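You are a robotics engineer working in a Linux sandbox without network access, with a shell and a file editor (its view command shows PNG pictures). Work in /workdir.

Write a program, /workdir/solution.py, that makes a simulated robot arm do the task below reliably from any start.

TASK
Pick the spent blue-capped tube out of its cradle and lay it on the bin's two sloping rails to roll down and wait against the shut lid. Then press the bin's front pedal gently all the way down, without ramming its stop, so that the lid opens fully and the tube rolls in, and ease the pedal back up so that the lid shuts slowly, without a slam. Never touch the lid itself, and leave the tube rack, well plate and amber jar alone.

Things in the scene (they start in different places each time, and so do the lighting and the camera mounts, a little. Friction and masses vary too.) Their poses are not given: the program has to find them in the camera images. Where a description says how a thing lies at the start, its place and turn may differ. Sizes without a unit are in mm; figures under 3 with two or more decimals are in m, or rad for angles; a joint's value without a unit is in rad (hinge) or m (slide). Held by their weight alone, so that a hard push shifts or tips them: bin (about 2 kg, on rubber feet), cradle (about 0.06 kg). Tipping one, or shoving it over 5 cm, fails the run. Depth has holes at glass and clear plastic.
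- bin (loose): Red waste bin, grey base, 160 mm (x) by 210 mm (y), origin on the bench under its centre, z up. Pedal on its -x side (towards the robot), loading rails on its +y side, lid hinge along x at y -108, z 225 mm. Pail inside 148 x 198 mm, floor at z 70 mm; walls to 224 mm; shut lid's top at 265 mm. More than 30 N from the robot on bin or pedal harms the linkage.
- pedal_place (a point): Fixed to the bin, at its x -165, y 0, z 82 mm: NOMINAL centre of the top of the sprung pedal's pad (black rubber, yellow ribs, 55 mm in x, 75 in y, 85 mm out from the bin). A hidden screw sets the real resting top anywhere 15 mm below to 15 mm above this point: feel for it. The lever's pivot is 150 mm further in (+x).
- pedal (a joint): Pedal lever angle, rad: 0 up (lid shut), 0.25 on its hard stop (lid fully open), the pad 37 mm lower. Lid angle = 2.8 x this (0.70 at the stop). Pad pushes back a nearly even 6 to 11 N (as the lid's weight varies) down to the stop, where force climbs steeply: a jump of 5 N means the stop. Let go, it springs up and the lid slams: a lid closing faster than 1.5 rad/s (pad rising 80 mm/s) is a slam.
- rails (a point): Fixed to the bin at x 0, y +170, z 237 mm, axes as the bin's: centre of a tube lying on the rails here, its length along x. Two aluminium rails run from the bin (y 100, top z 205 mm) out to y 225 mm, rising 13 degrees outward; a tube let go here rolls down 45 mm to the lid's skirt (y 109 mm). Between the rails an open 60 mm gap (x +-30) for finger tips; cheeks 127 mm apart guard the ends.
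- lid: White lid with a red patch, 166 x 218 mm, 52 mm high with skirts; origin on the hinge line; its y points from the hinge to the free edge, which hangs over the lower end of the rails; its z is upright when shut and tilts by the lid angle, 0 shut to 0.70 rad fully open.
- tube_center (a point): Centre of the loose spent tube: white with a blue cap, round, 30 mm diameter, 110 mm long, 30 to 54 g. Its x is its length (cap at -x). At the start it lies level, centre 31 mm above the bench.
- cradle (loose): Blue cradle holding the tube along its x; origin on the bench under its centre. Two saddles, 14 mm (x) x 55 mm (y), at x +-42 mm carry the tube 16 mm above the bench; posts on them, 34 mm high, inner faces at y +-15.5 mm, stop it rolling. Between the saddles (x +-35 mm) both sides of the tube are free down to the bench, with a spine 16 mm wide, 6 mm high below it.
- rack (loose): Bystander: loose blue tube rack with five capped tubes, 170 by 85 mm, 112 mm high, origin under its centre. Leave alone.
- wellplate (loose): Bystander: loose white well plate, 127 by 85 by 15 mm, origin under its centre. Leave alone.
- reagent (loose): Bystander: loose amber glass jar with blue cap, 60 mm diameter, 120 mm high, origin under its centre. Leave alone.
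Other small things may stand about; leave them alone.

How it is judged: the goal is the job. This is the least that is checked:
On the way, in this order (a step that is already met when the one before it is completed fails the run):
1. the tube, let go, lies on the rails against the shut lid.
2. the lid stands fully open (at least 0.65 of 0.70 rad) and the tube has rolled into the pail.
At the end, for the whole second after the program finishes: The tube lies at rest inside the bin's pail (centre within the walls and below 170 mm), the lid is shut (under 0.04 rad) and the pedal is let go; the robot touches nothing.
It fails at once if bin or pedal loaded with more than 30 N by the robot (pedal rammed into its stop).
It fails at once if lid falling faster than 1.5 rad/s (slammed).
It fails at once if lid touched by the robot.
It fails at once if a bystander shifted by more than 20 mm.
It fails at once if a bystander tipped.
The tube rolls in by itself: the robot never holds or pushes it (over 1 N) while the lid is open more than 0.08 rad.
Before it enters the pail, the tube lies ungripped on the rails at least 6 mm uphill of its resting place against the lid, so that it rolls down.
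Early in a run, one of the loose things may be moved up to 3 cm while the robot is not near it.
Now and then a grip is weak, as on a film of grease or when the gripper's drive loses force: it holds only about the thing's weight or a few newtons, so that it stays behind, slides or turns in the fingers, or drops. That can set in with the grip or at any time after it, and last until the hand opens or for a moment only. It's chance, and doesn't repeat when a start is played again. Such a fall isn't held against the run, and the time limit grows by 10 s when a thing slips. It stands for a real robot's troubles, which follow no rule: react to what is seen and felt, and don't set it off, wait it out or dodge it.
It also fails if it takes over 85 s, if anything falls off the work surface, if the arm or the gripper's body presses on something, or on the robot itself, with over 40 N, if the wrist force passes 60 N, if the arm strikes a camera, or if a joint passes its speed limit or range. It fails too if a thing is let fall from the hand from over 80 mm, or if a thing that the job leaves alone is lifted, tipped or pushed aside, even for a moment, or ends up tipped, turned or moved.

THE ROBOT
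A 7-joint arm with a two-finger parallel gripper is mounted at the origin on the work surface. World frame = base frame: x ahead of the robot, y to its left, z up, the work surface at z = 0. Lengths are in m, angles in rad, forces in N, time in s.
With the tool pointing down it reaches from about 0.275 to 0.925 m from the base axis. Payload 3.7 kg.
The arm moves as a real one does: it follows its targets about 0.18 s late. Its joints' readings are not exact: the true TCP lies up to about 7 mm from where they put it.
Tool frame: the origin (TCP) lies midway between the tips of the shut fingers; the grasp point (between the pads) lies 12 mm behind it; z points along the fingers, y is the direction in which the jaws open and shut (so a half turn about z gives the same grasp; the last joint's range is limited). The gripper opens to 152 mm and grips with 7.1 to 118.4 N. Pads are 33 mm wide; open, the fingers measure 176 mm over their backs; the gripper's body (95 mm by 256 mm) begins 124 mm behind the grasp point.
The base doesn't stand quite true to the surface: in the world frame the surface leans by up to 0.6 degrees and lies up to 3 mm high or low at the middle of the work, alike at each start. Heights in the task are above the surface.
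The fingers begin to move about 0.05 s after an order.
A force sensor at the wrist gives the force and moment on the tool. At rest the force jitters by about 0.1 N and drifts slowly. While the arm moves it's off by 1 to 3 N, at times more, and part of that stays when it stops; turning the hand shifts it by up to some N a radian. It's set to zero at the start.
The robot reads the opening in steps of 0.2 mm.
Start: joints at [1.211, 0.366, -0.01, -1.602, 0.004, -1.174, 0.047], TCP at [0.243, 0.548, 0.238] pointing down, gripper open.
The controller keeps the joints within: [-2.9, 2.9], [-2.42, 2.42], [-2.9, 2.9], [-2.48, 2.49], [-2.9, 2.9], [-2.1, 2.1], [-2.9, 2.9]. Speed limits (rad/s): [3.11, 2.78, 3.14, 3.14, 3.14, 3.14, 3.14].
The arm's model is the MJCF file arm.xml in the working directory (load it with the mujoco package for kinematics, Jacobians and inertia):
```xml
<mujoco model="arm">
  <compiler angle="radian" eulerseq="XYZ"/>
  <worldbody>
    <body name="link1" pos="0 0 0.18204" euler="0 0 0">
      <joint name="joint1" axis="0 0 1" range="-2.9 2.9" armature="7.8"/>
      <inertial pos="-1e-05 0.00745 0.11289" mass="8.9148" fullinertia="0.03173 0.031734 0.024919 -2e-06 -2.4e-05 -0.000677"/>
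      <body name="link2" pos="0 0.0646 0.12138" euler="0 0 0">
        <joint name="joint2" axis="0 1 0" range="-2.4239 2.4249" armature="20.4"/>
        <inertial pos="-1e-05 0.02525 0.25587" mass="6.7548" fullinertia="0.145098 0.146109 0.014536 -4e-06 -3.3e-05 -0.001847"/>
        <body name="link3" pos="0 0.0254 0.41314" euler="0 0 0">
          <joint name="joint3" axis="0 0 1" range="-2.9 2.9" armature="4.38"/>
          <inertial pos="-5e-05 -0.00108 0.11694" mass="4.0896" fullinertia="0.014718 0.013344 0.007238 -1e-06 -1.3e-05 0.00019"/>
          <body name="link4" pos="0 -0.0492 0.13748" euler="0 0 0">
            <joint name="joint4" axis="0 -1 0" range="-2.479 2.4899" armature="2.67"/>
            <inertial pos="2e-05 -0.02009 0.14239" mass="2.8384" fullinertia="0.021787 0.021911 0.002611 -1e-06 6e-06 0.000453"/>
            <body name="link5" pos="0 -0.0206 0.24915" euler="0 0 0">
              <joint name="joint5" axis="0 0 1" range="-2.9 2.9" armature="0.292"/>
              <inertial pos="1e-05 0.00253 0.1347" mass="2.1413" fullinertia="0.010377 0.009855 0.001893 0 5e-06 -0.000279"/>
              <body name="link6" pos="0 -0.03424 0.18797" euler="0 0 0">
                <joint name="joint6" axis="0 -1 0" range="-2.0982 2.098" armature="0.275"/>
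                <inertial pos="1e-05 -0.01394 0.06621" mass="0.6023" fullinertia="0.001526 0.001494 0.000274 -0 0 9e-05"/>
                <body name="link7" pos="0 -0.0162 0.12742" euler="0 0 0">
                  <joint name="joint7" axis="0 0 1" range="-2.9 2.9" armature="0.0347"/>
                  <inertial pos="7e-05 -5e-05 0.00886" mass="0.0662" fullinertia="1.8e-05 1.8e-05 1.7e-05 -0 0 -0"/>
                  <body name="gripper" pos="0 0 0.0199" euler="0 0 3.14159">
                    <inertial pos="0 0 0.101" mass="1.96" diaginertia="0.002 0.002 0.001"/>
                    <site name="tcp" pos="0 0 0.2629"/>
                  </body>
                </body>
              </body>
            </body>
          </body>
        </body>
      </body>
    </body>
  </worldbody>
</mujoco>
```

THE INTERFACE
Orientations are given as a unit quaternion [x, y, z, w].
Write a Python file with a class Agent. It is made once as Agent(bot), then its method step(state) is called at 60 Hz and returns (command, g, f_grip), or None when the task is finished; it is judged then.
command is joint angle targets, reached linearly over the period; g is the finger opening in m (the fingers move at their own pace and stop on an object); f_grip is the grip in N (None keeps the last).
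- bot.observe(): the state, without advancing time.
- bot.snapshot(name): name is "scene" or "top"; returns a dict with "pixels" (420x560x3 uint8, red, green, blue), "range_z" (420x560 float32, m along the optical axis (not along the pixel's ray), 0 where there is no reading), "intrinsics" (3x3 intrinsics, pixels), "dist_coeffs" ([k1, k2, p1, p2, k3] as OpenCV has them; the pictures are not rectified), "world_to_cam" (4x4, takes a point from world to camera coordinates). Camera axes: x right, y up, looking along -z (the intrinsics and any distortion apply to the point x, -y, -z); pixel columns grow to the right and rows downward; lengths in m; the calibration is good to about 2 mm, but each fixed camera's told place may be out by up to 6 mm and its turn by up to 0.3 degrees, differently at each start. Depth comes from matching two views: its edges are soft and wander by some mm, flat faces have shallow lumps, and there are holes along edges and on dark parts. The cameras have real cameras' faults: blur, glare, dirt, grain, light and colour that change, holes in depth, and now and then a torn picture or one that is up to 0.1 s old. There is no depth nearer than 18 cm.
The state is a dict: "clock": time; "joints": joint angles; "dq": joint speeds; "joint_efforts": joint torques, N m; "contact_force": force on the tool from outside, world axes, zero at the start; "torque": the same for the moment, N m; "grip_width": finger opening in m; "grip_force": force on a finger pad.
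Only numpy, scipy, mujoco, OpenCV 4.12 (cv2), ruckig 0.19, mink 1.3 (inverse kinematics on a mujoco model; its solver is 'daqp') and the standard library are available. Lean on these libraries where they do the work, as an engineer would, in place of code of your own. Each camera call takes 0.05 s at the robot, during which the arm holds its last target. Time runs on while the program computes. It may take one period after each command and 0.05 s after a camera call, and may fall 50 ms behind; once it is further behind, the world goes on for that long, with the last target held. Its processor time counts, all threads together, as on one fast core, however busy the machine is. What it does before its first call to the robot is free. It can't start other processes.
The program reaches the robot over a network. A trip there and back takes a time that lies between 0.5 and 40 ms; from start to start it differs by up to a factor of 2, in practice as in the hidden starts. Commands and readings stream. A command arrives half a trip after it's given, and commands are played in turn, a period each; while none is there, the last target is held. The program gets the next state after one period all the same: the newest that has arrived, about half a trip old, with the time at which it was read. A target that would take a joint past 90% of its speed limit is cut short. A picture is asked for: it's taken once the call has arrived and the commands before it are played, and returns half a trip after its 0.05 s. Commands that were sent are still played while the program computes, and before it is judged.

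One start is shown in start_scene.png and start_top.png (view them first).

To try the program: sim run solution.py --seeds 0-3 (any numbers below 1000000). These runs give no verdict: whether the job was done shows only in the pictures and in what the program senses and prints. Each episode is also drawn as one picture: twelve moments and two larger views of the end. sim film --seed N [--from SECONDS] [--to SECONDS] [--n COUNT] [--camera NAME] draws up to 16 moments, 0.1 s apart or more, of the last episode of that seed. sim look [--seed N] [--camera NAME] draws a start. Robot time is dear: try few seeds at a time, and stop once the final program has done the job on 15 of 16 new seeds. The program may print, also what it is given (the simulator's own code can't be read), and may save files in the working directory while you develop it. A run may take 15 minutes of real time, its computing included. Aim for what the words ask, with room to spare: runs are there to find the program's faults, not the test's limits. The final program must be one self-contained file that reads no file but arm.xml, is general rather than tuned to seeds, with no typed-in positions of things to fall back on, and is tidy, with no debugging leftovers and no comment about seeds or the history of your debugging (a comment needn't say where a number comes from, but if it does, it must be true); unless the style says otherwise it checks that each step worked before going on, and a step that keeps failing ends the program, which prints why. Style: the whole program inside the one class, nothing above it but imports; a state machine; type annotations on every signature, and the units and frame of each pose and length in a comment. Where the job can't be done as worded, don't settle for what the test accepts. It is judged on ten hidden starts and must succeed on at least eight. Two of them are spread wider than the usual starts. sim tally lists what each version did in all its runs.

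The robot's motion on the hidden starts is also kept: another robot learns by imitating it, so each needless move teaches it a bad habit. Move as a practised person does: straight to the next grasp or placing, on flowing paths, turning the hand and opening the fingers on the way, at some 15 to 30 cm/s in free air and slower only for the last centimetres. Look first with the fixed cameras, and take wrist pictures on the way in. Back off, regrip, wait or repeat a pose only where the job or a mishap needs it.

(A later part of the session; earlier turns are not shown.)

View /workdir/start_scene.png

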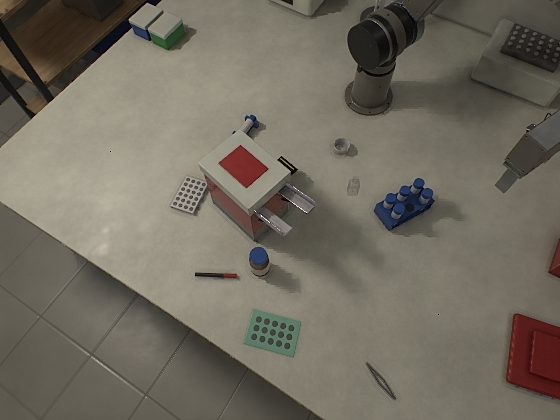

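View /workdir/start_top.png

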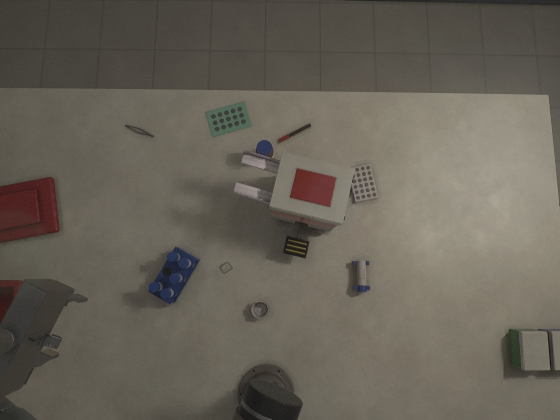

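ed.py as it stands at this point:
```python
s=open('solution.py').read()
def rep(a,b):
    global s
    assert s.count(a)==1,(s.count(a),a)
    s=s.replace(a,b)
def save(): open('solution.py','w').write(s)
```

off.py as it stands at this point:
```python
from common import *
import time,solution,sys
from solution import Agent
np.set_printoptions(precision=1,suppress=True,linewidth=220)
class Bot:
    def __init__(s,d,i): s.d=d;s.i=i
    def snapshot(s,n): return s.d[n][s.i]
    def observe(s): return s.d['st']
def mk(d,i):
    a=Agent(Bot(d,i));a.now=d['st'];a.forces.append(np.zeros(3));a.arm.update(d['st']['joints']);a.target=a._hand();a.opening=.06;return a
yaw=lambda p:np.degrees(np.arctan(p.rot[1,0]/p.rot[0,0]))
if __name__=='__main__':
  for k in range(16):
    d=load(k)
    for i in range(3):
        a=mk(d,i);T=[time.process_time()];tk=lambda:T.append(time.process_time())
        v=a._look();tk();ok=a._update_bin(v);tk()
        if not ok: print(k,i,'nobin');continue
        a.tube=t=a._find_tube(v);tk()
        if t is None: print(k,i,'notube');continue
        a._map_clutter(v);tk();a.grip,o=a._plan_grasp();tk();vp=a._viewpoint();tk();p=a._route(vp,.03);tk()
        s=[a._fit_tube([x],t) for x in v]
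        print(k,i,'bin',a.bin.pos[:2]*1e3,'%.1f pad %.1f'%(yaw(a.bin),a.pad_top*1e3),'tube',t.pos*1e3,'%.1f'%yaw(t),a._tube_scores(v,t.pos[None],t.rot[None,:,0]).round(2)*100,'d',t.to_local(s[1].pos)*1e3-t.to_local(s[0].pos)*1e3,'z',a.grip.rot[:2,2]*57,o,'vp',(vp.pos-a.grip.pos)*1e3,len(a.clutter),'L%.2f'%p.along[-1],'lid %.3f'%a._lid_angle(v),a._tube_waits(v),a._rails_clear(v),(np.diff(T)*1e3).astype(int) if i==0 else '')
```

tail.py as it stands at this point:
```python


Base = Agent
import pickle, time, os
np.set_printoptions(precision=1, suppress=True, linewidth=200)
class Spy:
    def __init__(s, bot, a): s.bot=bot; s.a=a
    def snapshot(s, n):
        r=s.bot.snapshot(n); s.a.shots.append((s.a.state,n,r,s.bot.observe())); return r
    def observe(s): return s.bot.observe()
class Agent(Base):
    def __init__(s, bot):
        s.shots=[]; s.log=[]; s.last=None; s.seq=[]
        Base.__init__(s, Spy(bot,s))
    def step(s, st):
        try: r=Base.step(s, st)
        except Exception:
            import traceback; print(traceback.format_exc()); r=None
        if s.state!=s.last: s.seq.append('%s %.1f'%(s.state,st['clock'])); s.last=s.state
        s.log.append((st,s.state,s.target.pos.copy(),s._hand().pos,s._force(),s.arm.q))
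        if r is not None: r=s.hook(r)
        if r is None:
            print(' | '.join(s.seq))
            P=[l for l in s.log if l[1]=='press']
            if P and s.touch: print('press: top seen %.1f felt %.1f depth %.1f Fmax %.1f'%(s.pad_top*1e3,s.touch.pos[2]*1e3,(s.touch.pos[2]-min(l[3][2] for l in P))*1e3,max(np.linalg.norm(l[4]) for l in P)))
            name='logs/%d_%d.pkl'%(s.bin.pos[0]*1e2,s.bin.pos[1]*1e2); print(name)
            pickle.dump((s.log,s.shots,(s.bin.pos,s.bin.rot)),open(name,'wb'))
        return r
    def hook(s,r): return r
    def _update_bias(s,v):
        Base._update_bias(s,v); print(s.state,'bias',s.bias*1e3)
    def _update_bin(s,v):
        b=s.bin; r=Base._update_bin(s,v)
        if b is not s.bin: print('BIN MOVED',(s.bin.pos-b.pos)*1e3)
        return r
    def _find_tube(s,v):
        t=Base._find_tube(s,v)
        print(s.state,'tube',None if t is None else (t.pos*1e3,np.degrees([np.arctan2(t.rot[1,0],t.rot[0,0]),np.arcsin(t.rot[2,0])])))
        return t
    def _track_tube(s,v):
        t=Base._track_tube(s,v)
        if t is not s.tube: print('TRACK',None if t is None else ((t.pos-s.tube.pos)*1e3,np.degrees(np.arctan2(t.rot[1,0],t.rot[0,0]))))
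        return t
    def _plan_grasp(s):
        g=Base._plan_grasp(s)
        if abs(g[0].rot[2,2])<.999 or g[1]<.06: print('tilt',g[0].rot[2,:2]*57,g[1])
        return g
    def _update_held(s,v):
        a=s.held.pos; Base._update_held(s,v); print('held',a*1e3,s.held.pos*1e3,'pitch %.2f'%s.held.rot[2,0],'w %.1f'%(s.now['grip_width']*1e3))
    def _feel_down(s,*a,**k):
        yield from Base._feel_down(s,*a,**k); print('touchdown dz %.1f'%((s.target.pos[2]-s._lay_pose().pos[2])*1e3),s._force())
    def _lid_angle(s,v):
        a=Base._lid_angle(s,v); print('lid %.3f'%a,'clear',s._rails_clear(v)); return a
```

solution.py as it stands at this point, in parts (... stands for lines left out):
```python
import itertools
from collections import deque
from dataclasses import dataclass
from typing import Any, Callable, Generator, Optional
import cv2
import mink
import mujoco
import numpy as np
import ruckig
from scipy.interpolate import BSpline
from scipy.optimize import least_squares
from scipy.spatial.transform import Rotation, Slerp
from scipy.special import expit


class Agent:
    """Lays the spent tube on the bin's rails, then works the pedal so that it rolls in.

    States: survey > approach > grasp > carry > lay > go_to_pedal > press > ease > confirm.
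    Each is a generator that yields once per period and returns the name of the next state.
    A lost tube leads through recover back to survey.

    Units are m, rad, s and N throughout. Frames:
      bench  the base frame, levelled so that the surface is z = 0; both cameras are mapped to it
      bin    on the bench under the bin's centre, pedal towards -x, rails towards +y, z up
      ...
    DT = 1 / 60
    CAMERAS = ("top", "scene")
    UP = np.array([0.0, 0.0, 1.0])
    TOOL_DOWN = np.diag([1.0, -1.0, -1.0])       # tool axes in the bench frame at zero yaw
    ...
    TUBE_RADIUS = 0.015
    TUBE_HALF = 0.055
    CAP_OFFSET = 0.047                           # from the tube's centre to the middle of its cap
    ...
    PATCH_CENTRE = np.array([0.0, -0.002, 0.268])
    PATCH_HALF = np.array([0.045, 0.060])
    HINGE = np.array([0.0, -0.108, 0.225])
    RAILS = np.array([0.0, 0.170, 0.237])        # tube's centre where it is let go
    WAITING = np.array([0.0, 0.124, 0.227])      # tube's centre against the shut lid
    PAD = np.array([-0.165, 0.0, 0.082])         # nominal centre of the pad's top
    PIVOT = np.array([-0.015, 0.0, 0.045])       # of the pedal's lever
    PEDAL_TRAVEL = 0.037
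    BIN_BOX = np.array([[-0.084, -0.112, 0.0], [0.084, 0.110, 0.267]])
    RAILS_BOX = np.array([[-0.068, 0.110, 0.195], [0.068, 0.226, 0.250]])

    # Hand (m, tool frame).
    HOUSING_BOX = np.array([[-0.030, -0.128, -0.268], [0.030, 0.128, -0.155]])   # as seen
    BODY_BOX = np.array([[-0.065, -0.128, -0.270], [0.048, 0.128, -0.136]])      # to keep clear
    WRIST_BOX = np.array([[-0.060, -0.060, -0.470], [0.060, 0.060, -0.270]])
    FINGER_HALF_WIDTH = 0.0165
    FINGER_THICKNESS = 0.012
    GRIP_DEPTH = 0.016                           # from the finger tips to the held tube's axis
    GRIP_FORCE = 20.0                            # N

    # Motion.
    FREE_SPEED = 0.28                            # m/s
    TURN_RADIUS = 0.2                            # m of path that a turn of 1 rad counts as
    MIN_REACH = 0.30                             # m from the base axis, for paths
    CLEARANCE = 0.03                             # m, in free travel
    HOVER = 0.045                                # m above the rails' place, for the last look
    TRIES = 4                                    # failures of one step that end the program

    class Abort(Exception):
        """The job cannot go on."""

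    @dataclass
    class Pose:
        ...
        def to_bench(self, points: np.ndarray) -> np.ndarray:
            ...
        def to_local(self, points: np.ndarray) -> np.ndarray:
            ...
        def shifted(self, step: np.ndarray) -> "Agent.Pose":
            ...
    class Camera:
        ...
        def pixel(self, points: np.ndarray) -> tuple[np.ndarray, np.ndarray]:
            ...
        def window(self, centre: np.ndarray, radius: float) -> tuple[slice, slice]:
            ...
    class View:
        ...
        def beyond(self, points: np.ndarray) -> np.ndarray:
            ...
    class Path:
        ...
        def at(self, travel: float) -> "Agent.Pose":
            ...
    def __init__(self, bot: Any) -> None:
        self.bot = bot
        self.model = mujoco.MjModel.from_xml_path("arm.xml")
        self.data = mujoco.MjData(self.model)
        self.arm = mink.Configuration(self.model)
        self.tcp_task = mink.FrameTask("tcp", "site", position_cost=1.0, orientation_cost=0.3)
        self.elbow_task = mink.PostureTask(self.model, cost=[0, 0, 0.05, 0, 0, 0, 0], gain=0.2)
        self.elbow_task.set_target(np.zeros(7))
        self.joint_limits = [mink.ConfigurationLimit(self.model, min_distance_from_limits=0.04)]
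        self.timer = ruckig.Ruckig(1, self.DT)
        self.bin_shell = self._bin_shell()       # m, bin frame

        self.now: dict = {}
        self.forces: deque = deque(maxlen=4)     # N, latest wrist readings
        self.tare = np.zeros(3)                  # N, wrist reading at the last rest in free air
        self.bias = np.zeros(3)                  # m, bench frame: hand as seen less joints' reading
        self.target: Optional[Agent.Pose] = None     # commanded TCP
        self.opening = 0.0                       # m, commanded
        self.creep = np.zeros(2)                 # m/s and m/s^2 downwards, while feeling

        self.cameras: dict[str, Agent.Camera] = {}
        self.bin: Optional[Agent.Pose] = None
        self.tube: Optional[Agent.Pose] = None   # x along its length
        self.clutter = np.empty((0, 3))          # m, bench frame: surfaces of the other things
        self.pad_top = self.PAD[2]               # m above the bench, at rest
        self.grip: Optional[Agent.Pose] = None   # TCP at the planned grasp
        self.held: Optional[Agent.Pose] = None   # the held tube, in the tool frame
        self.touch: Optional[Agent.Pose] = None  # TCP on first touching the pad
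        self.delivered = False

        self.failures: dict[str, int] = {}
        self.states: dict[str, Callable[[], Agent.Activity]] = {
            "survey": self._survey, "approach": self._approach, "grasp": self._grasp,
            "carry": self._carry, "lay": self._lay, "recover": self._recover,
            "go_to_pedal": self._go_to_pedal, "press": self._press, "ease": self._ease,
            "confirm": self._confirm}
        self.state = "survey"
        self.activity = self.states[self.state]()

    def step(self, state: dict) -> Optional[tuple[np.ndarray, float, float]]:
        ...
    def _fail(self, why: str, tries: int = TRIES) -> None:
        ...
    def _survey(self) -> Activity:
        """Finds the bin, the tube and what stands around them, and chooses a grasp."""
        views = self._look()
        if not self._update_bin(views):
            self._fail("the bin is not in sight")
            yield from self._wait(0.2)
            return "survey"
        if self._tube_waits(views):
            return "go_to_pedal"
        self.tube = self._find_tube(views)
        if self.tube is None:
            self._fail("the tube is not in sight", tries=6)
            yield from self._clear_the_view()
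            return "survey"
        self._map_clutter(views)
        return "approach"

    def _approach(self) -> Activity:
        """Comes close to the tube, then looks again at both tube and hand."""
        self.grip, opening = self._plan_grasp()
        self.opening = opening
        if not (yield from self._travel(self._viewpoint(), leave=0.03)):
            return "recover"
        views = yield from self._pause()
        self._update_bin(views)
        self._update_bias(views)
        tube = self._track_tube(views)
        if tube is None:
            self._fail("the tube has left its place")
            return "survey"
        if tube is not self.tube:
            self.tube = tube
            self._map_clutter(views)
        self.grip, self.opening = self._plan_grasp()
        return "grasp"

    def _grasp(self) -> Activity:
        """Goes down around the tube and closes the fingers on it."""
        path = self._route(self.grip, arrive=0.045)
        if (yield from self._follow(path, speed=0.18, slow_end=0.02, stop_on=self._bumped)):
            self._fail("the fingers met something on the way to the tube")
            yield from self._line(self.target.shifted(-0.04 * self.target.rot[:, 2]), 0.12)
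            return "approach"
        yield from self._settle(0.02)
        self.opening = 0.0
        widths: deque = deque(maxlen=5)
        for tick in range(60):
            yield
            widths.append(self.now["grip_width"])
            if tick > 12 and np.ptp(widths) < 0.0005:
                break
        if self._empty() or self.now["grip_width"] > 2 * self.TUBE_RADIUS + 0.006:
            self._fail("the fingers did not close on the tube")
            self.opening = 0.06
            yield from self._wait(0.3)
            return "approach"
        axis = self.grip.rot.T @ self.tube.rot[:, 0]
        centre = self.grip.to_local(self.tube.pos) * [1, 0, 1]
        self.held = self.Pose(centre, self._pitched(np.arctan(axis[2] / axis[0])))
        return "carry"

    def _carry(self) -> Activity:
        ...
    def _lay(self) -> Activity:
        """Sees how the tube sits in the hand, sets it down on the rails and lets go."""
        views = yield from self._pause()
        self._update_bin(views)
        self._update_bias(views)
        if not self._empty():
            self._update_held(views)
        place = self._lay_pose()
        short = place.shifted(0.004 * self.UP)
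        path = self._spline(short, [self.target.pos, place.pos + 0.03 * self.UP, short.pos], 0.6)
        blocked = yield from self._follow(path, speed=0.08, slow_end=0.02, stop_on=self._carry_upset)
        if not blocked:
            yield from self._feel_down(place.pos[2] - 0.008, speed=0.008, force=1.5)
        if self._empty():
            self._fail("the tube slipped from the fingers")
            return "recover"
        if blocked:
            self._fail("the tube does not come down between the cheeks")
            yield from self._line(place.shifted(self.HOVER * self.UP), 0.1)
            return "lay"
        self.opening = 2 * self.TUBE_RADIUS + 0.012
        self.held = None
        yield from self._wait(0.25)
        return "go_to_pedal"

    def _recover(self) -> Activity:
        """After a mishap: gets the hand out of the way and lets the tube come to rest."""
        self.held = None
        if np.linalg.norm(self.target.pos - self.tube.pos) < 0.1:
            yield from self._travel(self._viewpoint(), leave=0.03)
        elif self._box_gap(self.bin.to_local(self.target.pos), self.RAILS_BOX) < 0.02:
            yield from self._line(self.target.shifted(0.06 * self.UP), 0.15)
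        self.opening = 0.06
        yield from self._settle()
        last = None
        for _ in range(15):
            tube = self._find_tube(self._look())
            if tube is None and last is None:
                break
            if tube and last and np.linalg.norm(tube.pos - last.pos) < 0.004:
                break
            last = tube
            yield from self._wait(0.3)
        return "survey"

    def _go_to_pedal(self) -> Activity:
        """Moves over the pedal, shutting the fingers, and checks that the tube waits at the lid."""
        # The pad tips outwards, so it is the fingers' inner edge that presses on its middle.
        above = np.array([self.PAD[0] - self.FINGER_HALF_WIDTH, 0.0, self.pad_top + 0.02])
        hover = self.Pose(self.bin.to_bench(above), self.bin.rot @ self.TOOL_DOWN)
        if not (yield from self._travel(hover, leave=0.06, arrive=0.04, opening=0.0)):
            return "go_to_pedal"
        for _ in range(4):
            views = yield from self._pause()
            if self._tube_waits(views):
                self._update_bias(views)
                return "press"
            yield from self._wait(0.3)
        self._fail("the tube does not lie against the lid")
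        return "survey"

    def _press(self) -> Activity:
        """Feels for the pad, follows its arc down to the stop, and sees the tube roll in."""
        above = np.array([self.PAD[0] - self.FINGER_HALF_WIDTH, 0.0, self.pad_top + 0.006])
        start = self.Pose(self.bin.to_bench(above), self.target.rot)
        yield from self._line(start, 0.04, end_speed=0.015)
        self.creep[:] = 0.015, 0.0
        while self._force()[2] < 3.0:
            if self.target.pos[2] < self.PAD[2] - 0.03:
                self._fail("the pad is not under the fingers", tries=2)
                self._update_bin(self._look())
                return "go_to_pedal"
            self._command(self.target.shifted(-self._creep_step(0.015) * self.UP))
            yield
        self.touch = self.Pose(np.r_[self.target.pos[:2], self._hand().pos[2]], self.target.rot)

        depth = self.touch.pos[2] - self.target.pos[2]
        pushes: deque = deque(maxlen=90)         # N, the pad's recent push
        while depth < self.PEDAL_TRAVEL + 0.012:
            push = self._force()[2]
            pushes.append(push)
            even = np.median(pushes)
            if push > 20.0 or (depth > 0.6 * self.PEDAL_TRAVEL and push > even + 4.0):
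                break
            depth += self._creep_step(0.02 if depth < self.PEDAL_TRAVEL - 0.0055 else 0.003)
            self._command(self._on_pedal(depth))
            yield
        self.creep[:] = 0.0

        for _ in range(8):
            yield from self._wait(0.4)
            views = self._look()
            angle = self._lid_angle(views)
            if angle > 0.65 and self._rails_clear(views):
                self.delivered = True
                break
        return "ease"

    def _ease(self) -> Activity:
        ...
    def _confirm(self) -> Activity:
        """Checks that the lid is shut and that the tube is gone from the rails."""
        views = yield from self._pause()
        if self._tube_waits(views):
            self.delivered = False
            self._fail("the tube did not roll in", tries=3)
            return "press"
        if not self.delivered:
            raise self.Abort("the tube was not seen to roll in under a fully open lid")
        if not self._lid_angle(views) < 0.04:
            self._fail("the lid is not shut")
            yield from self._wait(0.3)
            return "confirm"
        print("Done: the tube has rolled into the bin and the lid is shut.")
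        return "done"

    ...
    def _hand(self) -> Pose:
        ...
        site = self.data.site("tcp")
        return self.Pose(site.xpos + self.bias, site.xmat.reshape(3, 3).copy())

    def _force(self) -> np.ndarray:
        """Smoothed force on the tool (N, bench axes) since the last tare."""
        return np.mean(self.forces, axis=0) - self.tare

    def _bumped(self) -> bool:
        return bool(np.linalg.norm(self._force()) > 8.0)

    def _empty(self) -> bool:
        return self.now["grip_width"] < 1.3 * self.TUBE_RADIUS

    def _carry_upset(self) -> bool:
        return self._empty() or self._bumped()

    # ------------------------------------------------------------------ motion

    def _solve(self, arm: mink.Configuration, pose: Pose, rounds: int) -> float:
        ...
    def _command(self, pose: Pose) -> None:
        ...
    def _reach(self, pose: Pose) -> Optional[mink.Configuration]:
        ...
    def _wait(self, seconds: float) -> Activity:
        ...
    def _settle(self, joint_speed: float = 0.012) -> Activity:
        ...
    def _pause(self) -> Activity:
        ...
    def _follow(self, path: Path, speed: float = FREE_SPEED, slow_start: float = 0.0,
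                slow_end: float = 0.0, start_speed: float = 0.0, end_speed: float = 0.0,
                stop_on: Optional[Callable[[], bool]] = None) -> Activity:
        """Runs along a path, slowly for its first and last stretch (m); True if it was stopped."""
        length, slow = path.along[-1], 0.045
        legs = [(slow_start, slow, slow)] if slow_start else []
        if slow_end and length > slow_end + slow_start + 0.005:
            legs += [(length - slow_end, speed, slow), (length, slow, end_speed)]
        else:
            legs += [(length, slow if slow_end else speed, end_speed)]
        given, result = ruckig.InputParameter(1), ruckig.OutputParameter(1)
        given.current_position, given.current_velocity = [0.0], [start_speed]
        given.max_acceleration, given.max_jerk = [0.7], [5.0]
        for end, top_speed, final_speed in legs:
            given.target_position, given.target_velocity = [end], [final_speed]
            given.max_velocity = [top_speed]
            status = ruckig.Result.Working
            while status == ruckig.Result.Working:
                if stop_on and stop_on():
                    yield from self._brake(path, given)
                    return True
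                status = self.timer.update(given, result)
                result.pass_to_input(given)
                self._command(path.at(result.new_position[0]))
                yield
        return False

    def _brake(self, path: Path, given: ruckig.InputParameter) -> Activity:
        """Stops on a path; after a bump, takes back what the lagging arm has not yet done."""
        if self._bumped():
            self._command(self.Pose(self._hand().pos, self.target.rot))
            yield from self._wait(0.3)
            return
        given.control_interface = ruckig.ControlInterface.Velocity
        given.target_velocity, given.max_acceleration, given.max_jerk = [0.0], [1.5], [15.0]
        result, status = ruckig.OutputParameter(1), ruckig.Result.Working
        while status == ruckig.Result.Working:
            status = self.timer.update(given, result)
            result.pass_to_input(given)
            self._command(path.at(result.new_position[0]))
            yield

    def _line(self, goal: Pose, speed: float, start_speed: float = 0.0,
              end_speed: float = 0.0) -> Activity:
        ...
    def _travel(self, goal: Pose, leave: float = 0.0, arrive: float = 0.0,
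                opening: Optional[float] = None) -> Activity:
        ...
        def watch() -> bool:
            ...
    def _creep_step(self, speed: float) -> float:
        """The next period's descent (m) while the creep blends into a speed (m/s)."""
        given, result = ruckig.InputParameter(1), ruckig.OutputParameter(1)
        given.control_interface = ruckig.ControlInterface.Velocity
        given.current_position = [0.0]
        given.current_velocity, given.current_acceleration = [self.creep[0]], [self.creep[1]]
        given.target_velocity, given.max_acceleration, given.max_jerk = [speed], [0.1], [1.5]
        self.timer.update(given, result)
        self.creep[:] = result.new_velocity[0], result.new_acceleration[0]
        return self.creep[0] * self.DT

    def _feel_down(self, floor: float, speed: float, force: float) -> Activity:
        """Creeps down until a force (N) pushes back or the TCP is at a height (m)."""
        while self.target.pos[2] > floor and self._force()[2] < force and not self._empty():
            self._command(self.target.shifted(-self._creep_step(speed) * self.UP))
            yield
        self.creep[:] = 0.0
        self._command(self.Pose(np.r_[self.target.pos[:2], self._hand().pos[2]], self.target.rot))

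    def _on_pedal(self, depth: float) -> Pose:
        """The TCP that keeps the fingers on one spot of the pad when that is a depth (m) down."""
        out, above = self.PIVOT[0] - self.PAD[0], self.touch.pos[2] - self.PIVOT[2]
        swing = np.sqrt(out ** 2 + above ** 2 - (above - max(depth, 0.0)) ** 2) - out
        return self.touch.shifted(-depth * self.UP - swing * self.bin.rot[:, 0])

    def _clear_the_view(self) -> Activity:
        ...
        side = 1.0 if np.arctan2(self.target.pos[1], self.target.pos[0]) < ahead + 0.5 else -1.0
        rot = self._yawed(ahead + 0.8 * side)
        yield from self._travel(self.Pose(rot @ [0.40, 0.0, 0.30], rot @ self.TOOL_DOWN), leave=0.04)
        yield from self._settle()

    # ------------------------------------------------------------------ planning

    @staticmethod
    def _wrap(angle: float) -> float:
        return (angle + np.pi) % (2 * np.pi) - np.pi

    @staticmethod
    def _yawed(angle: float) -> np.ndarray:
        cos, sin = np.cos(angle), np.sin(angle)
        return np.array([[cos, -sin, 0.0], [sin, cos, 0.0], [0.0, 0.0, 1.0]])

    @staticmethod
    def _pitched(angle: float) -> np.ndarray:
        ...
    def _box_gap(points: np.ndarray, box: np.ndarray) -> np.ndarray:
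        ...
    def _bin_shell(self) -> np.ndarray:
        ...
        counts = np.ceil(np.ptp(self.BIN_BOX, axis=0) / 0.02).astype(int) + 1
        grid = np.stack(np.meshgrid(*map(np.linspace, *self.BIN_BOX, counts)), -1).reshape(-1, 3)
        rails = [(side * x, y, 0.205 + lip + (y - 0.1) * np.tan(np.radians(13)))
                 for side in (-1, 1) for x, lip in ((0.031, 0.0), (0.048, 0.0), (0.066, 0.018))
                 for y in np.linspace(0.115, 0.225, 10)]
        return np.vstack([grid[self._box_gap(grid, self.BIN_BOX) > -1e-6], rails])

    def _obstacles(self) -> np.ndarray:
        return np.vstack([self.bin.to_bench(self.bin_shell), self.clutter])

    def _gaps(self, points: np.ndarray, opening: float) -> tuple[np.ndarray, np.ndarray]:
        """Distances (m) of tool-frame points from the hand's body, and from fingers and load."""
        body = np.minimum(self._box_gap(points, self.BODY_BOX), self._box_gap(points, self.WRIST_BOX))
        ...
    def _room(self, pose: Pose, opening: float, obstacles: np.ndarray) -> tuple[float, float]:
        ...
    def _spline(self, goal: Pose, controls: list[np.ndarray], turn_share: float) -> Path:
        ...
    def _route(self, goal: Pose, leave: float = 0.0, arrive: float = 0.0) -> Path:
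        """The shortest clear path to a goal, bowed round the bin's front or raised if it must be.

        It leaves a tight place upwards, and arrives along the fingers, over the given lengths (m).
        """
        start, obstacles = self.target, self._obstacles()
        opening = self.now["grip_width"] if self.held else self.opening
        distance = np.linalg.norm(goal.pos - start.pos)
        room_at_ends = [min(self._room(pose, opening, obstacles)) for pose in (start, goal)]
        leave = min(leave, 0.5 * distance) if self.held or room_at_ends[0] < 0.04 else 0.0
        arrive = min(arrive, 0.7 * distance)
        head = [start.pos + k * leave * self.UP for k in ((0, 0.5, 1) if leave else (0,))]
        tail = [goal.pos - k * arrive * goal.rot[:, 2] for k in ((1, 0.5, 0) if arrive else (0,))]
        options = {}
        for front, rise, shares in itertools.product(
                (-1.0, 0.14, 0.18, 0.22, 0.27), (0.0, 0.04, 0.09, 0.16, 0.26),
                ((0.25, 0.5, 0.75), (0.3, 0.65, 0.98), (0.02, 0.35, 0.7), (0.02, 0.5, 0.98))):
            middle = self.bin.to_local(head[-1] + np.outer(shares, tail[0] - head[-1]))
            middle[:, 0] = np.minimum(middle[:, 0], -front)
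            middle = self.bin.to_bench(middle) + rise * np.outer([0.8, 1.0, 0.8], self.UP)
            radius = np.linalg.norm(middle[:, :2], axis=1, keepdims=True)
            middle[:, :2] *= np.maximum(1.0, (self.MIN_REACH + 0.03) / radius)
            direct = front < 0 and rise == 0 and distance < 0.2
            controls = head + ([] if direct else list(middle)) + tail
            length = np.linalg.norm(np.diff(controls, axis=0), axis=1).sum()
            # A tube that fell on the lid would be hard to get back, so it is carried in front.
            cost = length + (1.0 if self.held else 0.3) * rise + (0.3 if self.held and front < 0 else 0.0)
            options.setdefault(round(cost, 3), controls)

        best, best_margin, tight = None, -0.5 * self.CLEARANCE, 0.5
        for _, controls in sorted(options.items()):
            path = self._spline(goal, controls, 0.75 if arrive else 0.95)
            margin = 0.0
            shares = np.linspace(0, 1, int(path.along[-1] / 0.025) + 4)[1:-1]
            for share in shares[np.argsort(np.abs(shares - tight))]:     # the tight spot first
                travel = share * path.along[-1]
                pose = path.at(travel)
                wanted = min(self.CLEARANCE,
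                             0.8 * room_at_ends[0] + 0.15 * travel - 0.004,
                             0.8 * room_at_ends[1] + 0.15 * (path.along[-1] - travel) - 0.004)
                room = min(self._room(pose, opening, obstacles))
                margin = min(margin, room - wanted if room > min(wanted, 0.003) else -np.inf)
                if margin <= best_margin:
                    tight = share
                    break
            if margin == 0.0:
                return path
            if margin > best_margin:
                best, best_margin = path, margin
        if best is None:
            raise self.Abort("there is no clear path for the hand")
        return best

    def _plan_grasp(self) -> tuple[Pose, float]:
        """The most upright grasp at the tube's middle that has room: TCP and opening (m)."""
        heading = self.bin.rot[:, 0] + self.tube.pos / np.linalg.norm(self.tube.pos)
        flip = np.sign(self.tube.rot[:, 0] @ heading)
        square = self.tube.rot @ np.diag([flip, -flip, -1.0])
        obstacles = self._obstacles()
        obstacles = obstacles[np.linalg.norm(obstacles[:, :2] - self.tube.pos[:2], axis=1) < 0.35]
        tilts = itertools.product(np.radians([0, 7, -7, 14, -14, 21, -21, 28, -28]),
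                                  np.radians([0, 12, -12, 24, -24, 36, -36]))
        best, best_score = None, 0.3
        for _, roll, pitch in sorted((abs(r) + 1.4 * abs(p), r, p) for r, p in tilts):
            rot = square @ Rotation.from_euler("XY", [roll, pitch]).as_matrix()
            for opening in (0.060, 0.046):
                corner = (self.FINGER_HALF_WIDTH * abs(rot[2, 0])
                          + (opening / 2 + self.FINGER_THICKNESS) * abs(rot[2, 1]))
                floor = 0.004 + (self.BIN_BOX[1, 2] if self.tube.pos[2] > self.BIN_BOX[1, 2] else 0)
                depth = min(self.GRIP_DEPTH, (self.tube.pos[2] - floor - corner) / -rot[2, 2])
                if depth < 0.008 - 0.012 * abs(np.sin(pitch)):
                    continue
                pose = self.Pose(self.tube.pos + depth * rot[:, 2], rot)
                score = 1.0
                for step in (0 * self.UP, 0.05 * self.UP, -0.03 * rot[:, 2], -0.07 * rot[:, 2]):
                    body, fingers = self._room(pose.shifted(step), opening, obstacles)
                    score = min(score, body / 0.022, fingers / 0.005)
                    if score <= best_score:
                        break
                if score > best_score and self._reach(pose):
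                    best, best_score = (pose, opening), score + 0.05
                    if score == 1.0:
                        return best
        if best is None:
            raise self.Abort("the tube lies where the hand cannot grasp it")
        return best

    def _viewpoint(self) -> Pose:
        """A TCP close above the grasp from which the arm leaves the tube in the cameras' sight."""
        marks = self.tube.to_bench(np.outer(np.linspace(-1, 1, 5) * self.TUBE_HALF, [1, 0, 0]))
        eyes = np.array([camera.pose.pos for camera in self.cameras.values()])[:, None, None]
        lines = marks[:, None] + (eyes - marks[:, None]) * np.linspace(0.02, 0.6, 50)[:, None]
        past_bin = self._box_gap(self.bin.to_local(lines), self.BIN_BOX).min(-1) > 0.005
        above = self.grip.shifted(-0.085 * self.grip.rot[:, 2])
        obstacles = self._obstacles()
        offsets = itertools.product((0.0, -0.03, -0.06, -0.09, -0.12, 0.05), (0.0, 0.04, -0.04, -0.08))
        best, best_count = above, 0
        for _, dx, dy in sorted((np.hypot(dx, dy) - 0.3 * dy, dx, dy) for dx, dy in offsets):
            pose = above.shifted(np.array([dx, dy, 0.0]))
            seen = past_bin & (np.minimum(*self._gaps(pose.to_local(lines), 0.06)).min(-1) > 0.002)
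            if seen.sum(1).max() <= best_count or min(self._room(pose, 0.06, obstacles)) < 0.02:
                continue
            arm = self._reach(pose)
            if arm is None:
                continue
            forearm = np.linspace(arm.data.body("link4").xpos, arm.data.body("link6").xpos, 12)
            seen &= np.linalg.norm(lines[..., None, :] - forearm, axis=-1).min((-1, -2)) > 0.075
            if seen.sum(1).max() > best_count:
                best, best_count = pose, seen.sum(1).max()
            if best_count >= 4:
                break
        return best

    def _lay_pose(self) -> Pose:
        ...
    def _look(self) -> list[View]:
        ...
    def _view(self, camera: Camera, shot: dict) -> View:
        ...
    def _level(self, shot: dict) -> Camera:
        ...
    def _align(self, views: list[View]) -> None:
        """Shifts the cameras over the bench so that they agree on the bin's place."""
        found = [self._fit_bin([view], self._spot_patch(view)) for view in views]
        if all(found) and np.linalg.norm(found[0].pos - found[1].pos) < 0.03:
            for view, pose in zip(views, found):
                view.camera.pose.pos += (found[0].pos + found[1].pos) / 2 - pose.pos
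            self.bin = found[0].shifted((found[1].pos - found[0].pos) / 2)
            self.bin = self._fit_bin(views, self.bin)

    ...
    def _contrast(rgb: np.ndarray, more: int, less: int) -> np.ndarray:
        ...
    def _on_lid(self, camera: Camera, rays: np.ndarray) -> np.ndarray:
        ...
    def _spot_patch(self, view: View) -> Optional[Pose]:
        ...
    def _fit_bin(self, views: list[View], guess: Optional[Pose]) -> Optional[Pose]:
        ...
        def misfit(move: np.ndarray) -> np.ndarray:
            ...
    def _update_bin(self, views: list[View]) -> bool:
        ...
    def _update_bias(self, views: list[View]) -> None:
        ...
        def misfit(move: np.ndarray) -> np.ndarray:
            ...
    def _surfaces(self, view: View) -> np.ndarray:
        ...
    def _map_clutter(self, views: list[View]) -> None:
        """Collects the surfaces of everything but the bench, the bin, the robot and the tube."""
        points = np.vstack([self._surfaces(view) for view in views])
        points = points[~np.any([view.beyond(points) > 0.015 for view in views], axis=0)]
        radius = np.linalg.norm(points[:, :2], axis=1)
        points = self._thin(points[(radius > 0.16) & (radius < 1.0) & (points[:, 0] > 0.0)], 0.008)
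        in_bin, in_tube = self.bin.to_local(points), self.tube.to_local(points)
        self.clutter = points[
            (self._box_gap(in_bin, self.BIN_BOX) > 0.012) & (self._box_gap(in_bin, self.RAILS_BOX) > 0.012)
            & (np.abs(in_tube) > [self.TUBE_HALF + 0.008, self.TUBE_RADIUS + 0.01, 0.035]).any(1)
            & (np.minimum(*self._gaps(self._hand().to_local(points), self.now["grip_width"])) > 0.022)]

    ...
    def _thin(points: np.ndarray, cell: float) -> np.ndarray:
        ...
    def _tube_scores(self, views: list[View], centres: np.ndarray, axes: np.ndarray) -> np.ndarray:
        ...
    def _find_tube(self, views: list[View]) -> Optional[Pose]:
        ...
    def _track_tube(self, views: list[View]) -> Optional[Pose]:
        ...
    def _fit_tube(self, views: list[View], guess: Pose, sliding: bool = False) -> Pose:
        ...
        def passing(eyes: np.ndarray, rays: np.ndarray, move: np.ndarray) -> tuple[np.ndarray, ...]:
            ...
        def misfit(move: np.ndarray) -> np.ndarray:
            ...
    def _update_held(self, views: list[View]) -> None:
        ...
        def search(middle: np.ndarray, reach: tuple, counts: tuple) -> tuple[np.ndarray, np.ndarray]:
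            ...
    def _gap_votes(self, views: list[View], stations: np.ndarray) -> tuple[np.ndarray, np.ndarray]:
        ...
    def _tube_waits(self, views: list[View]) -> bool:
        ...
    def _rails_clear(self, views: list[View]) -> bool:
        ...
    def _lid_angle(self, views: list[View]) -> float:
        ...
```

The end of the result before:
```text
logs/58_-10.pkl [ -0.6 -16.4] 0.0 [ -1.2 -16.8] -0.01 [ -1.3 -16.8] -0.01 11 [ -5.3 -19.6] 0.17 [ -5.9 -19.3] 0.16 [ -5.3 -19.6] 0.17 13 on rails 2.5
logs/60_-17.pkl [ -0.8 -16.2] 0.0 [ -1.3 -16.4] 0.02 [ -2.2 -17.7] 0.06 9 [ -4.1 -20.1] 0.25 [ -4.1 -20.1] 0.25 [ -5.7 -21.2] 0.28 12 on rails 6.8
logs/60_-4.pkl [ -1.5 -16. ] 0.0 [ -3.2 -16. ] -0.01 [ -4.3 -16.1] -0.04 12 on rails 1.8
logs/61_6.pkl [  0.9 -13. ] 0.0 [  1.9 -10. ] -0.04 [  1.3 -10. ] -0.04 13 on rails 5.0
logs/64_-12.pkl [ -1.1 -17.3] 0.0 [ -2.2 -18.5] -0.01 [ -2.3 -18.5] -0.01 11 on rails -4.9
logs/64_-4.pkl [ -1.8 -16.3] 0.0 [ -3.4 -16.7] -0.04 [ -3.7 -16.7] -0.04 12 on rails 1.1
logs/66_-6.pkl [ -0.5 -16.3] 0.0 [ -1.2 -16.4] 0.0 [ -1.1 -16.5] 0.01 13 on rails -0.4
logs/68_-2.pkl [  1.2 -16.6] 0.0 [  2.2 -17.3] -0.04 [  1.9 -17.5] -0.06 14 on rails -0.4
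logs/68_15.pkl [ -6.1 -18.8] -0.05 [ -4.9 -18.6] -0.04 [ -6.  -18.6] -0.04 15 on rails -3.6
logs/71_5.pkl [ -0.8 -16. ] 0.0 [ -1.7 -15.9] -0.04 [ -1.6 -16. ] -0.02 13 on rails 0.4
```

```bash
cd /workdir; cat >> ed.py <<'E'
def between(a,b,new):
    global s
    i=s.index(a);j=s.index(b,i);s=s[:i]+new+s[j:]
E
python - <<'E'
from ed import *
rep('''    HOVER = 0.045''','''    BIN_DRIFT = 0.03                             # m the bin may be moved before the hand is near
    HOVER = 0.045''')
rep('''    RAILS_BOX =''','''    PEDAL_BOX = np.array([[-0.193, -0.038, 0.0], [-0.084, 0.038, 0.097]])
    RAILS_BOX =''')
rep('''        self.tube: Optional''','''        self.bin_doubt = self.BIN_DRIFT          # m, extra room that paths leave around the bin
        self.tube: Optional''')
between('''        self.tube = self._find_tube(views)''','''    def _approach''','''        tube = self._find_tube(views)
        if tube is None:
            self._fail("the tube is not in sight", tries=6)
            yield from self._clear_the_view()
            return "survey"
        rolling = self.tube and np.linalg.norm(tube.pos - self.tube.pos) > 0.005
        self.tube = tube
        if rolling:
            yield from self._wait(0.35)
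            return "survey"
        self._map_clutter(views)
        return "approach"

''')
rep('''        self.grip, opening = self._plan_grasp()
        self.opening = opening
        if not (yield from self._travel(self._viewpoint(), leave=0.03)):
            return "recover"
        views = yield from self._pause()
        self._update_bin(views)
''','''        self.grip, self.opening = self._plan_grasp()
        if not (yield from self._travel(self._viewpoint(), leave=0.03)):
            return "survey"
        views = yield from self._pause()
        self._update_bin(views)
        self.bin_doubt = 0.0
''')
between('''        path = self._route(self.grip, arrive''','''        axis = self.grip.rot.T''','''        path = self._route(self.grip, arrive=0.05)
        slow = 0.025 if self.failures else self.SLOW_SPEED
        if (yield from self._follow(path, 0.18, slow_end=0.03, slow=slow, stop_on=self._touched)):
            self._fail("the fingers met something on the way to the tube")
            return "recover"
        yield from self._settle(0.02)
        opening, self.opening = self.opening, 0.0
        widths: deque = deque(maxlen=5)
        for tick in range(60):
            yield
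            widths.append(self.now["grip_width"])
            if tick > 12 and np.ptp(widths) < 0.0005:
                break
        missed = self._empty() or self.now["grip_width"] > 2 * self.TUBE_RADIUS + 0.008
        if missed or self.now["grip_force"] < 0.3 * self.GRIP_FORCE:
            self._fail("the fingers did not close on the tube" if missed else "the grip is weak")
            self.opening = opening
            yield from self._wait(0.3)
            return "recover" if missed else "grasp"
''')
rep('''        path = self._route(self.grip, arrive=0.05)
        slow = 0.025 if self.failures else self.SLOW_SPEED
        if (yield from self._follow(path, 0.18, slow_end=0.03, slow=slow, stop_on=self._touched)):
            self._fail("the fingers met something on the way to the tube")
            return "recover"
        yield from self._settle(0.02)
        opening,''','''        path = self._route(self.grip, arrive=0.05)
        slow = 0.025 if self.failures else self.SLOW_SPEED
        if (yield from self._follow(path, 0.18, slow_end=0.03, slow=slow, stop_on=self._touched)):
            self._fail("the fingers met something on the way to the tube")
            return "recover"
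        yield from self._settle(0.02)
        return "close"

    def _close(self) -> Activity:
        """Closes the fingers, and checks that they hold the tube firmly."""
        opening,''')
rep('"recover" if missed else "grasp"','"recover" if missed else "close"')
rep('"""Goes down around the tube and closes the fingers on it."""','"""Lowers the open fingers around the tube."""')
rep('''    def _grasp(self)''','''    def _descend(self)''')
rep('''        return "grasp"''','''        return "descend"''')
between('''            "survey": self._survey''','''        self.state = "survey"''','''            "survey": self._survey, "approach": self._approach, "descend": self._descend,
            "close": self._close, "carry": self._carry, "lay": self._lay, "recover": self._recover,
            "go_to_pedal": self._go_to_pedal, "press": self._press, "ease": self._ease,
            "confirm": self._confirm}
''')
rep("survey > approach > grasp > carry > lay > go_to_pedal > press > ease > confirm.","survey > approach > descend > close > carry > lay > go_to_pedal > press > ease > confirm.")
rep('''    TURN_RADIUS =''','''    SLOW_SPEED = 0.04                            # m/s, for the centimetres next to things
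    TURN_RADIUS =''')
rep('''        blocked = yield from self._follow(path, speed=0.08, slow_end=0.02, stop_on=self._carry_upset)''','''        blocked = yield from self._follow(path, 0.08, slow_end=0.02, stop_on=self._lay_upset)''')
between('''    def _recover''','''    def _go_to_pedal''','''    def _recover(self) -> Activity:
        """Without the tube: lifts the hand from where it may be, so that it can be seen."""
        self.held = None
        if self._box_gap(self.bin.to_local(self.target.pos), self.RAILS_BOX) < 0.03:
            return "go_to_pedal"                 # it has most likely dropped onto the rails
        if np.linalg.norm(self.target.pos - self.grip.pos) < 0.08:
            yield from self._travel(self._viewpoint(), leave=0.04, opening=0.06)
        self.opening = 0.06
        yield from self._settle()
        return "survey"

''')
rep('''            views = yield from self._pause()
            if self._tube_waits(views):
''','''            views = yield from self._pause()
            self._update_bin(views)
            if self._tube_waits(views):
''')
rep("self.pad_top + 0.006","self.pad_top + 0.004")
between('''                self._update_bin(self._look())''','''    def _ease''','''                return "go_to_pedal"
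            self._command(self.target.shifted(-self._creep_step(0.015) * self.UP))
            yield
        self.touch = self.Pose(np.r_[self.target.pos[:2], self._hand().pos[2]], self.target.rot)
        yield from self._push_to_stop()
        for _ in range(8):
            yield from self._wait(0.35)
            views = self._look()
            if self._lid_angle(views) < self.LID_OPEN:
                yield from self._push_to_stop()
            elif self._rails_clear(views):
                self.delivered = True
                break
        return "ease"

''')
rep('''    def _on_pedal''','''    def _push_to_stop(self) -> Activity:
        """Takes the pad down its arc, creeping at the end, until its push climbs at the stop."""
        depth = self.touch.pos[2] - self.target.pos[2]
        pushes: deque = deque(maxlen=120)        # N, the pad's recent push
        while self.target.pos[2] > self.PAD[2] - self.PEDAL_TRAVEL - 0.027:
            pushes.append(self._force()[2])
            jump = pushes[-1] - np.median(pushes) if depth > 0.5 * self.PEDAL_TRAVEL else 0.0
            if pushes[-1] > 18.0 or jump > 4.0:  # the arm's lag adds some 3 N to either
                break
            depth += self._creep_step(0.02 if depth < self.PEDAL_TRAVEL - 0.0055 else 0.003)
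            self._command(self._on_pedal(depth))
            yield
        self.creep[:] = 0.0

    def _on_pedal''')
rep('''    BIN_BOX =''','''    LID_OPEN, LID_SHUT = 0.66, 0.04              # rad
    BIN_BOX =''')
rep("self._lid_angle(views) < 0.04","self._lid_angle(views) < self.LID_SHUT")
between('''    def _bumped''','''    def _empty''','''    def _touched(self) -> bool:
        """Contact during a slow move, when the wrist reading is quiet."""
        return bool(np.linalg.norm(self._force()) > 5.0)

    def _bumped(self) -> bool:
        """Contact during a fast move."""
        return bool(np.linalg.norm(self._force()) > 10.0)

''')
rep('''        return self._empty() or self._bumped()
''','''        return self._empty() or self._bumped()

    def _lay_upset(self) -> bool:
        return self._empty() or self._touched()
''')
rep('''slow_end: float = 0.0, start_speed: float = 0.0, end_speed: float = 0.0,
                stop_on: Optional[Callable[[], bool]] = None) -> Activity:''','''slow_end: float = 0.0, slow: float = SLOW_SPEED, start_speed: float = 0.0,
                end_speed: float = 0.0, stop_on: Optional[Callable[[], bool]] = None) -> Activity:''')
rep("length, slow = path.along[-1], 0.045","length = path.along[-1]")
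between('''        """Stops on a path; after''','''        given.control_interface''','''        """Stops on a path; after a contact, backs off from where the lagging arm really is."""
        if self._touched():
            hand = self._hand()
            lead = self.target.pos - hand.pos
            back = hand.shifted(-0.005 * lead / (np.linalg.norm(lead) + 1e-6))
            for _ in range(round(0.35 / self.DT)):
                self._command(back)
                yield
            return
''')
between('''    def _obstacles''','''    def _gaps''','''    def _obstacles(self, doubt: float) -> np.ndarray:
        """Points (m, bench frame) to keep clear of, with the bin widened by a doubt (m)."""
        pad = [(self.PAD[0] + x, y, self.pad_top) for x in (-0.027, -0.009, 0.009, 0.027)
               for y in (-0.037, -0.012, 0.012, 0.037)]
        lever = [(x, 0.0, self.PIVOT[2] + 0.008) for x in (-0.13, -0.115, -0.1)]
        shell = np.vstack([self.bin_shell, pad, lever])
        shell[:, :2] += doubt * np.sign(shell[:, :2])
        return np.vstack([self.bin.to_bench(shell), self.clutter])

''')
rep("start, obstacles = self.target, self._obstacles()","start, obstacles = self.target, self._obstacles(self.bin_doubt)")
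rep('''        obstacles = self._obstacles()
        obstacles = obstacles[''','''        obstacles = self._obstacles(0.0)
        obstacles = obstacles[''')
rep("21, -21, 28, -28]","21, -21, 28, -28, 35, -35]")
between('''        above = self.grip.shifted(-0.085''','''            seen = past_bin''','''        above = self.grip.shifted(-0.085 * self.grip.rot[:, 2])
        obstacles = self._obstacles(self.bin_doubt)
        offsets = itertools.product((0.0, -0.03, -0.06, -0.09, -0.12, 0.05), (0.0, 0.04, -0.04, -0.08),
                                    (0.0, 0.08))
        best, best_count = above.shifted(0.2 * self.UP), 0
        for _, offset in sorted((np.linalg.norm(step) + 0.5 * step[2], step) for step in offsets):
            pose = above.shifted(np.array(offset))
''')
rep("min(self._room(pose, 0.06, obstacles)) < 0.02:","min(self._room(pose, 0.06, obstacles)) < 0.025:")
rep("if best_count >= 4:","if best_count == len(marks):")
rep('''        points = np.vstack([self._surfaces(view) for view in views])
''','''        points = np.vstack([self._surfaces(view) for view in views] + [self.clutter])
''')
rep('''            (self._box_gap(in_bin, self.BIN_BOX) > 0.012) & (self._box_gap(in_bin, self.RAILS_BOX) > 0.012)
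''','''            np.all([self._box_gap(in_bin, box) > 0.012
                    for box in (self.BIN_BOX, self.PEDAL_BOX, self.RAILS_BOX)], axis=0)
''')
between('''        if all(found) and''','''    @staticmethod
    def _contrast''','''        if all(found) and np.linalg.norm(found[0].pos - found[1].pos) < 0.025:
            middle = (found[0].pos + found[1].pos) / 2
            for view, pose in zip(views, found):
                view.camera.pose.pos += middle - pose.pos
            self.bin = self._fit_bin(views, self.Pose(middle, found[0].rot))
        elif sum(self.failures.values()) >= 2:   # one camera keeps missing it: trust the other
            self.bin = found[0] or found[1]

''')
save()
s=open('tail.py').read()
s=s.replace("        if r is not None: r=s.hook(r)","        if r is not None: r=s.hook(r)\n        if r is not None and len(s.shots)!=getattr(s,'ns',0) and s.failures is not None and s.state in('descend','survey'):\n            s.ns=len(s.shots); s.name=getattr(s,'name','logs/%d_%d.pkl'%(s.tube.pos[0]*1e3,s.tube.pos[1]*1e3)); pickle.dump((s.log,s.shots,(s.bin.pos,s.bin.rot)),open(s.name,'wb')); print(s.name) if s.ns==4 else 0")
s=s.replace("name='logs/%d_%d.pkl'%(s.bin.pos[0]*1e2,s.bin.pos[1]*1e2); print(name)","name=getattr(s,'name','logs/x.pkl'); C=[l[0]['grip_force'] for l in s.log if l[1]=='carry']; print('min grip',min(C,default=-1))")
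s=s.replace("; print(s.state,'bias',s.bias*1e3)","").replace("        if b is not s.bin:","        if b is not s.bin and s.state!='approach':")
open('tail.py','w').write(s)
E
mkdir old; mv logs/* old; OMP_NUM_THREADS=1 OPENBLAS_NUM_THREADS=1 python off.py | grep '^[0-9]* 0 ' | sed 's/pad.*d \[[^]]*\] z/ z/'
```

```text
0 0 bin [ 638.3 -106.3] -14.0  z [0. 0.] 0.06 vp [-30.   0.  85.] 2539 L1.06 lid 0.000 False True [111   4  17   9   2   3   8]
1 0 bin [659.9 -17. ] 2.4  z [0. 0.] 0.06 vp [ 0.  0. 85.] 2496 L0.92 lid -0.003 False True [114   4  18   9   2   2   7]
2 0 bin [689.8  64.9] 12.8  z [0. 0.] 0.06 vp [  0. -40.  85.] 2519 L1.09 lid 0.001 False True [112   4  20  10   2   5   9]
3 0 bin [647.9 -77.6] -11.7  z [0. 0.] 0.06 vp [  0. -40.  85.] 2400 L1.11 lid 0.004 False True [111   4  20   9   2   2  64]
4 0 bin [593.9  74.9] -12.2  z [0. 0.] 0.06 vp [ 0.  0. 85.] 2652 L0.88 lid -0.007 False True [113   4  16   9   2   1  33]
5 0 bin [627.8 -60.4] -6.3  z [0. 0.] 0.06 vp [ 0.  0. 85.] 2548 L1.18 lid -0.004 False True [111   4  18   9   2   2  46]
6 0 bin [618.6 -44.1] -3.4  z [0. 0.] 0.06 vp [ 0.  0. 85.] 2607 L0.98 lid -0.001 False True [114   4  17  12   2   2  13]
7 0 bin [597.9 -93.9] -7.8  z [0. 0.] 0.06 vp [ 0.  0. 85.] 2382 L1.12 lid 0.003 False True [118   4  19   9   2   1  60]
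8 0 bin [672.2 151.7] 8.1  z [0. 0.] 0.06 vp [ 0.  0. 85.] 2421 L1.09 lid -0.004 False True [120   4  15  11   2   2   8]
9 0 bin [584.  -86.3] 7.9  z [ 8.1 11.1] 0.06 vp [-42.1 -56.6  82.5] 2399 L1.04 lid -0.004 False True [126   4  16   9   4   4  33]
10 0 bin [ 596.8 -152.5] -10.3  z [0. 0.] 0.06 vp [-90. -40.  85.] 2550 L0.91 lid -0.005 False True [106   4  17   9   2   9   7]
11 0 bin [593.2  -9.2] -9.3  z [0. 0.] 0.06 vp [ 0.  0. 85.] 2515 L0.98 lid 0.002 False True [103   4  17   9   2   2  65]
12 0 bin [ 638. -105.] -13.5  z [0. 0.] 0.06 vp [-30.   0.  85.] 2606 L1.06 lid 0.002 False True [108   4  18  10   2   3   9]
13 0 bin [660.9 -87.1] -6.8  z [0. 0.] 0.06 vp [-90. -40.  85.] 2568 L0.94 lid -0.002 False True [112   5  20  10   2  10   8]
14 0 bin [591.4  -7.4] 10.4  z [0. 0.] 0.06 vp [  0. -40.  85.] 2517 L1.04 lid 0.002 False True [113   4  21  11   2   3  65]
15 0 bin [596.9   9.3] -13.0  z [0. 0.] 0.06 vp [ 0.  0. 85.] 2528 L1.02 lid -0.002 False True [115   4  20  10   2   2  21]
```

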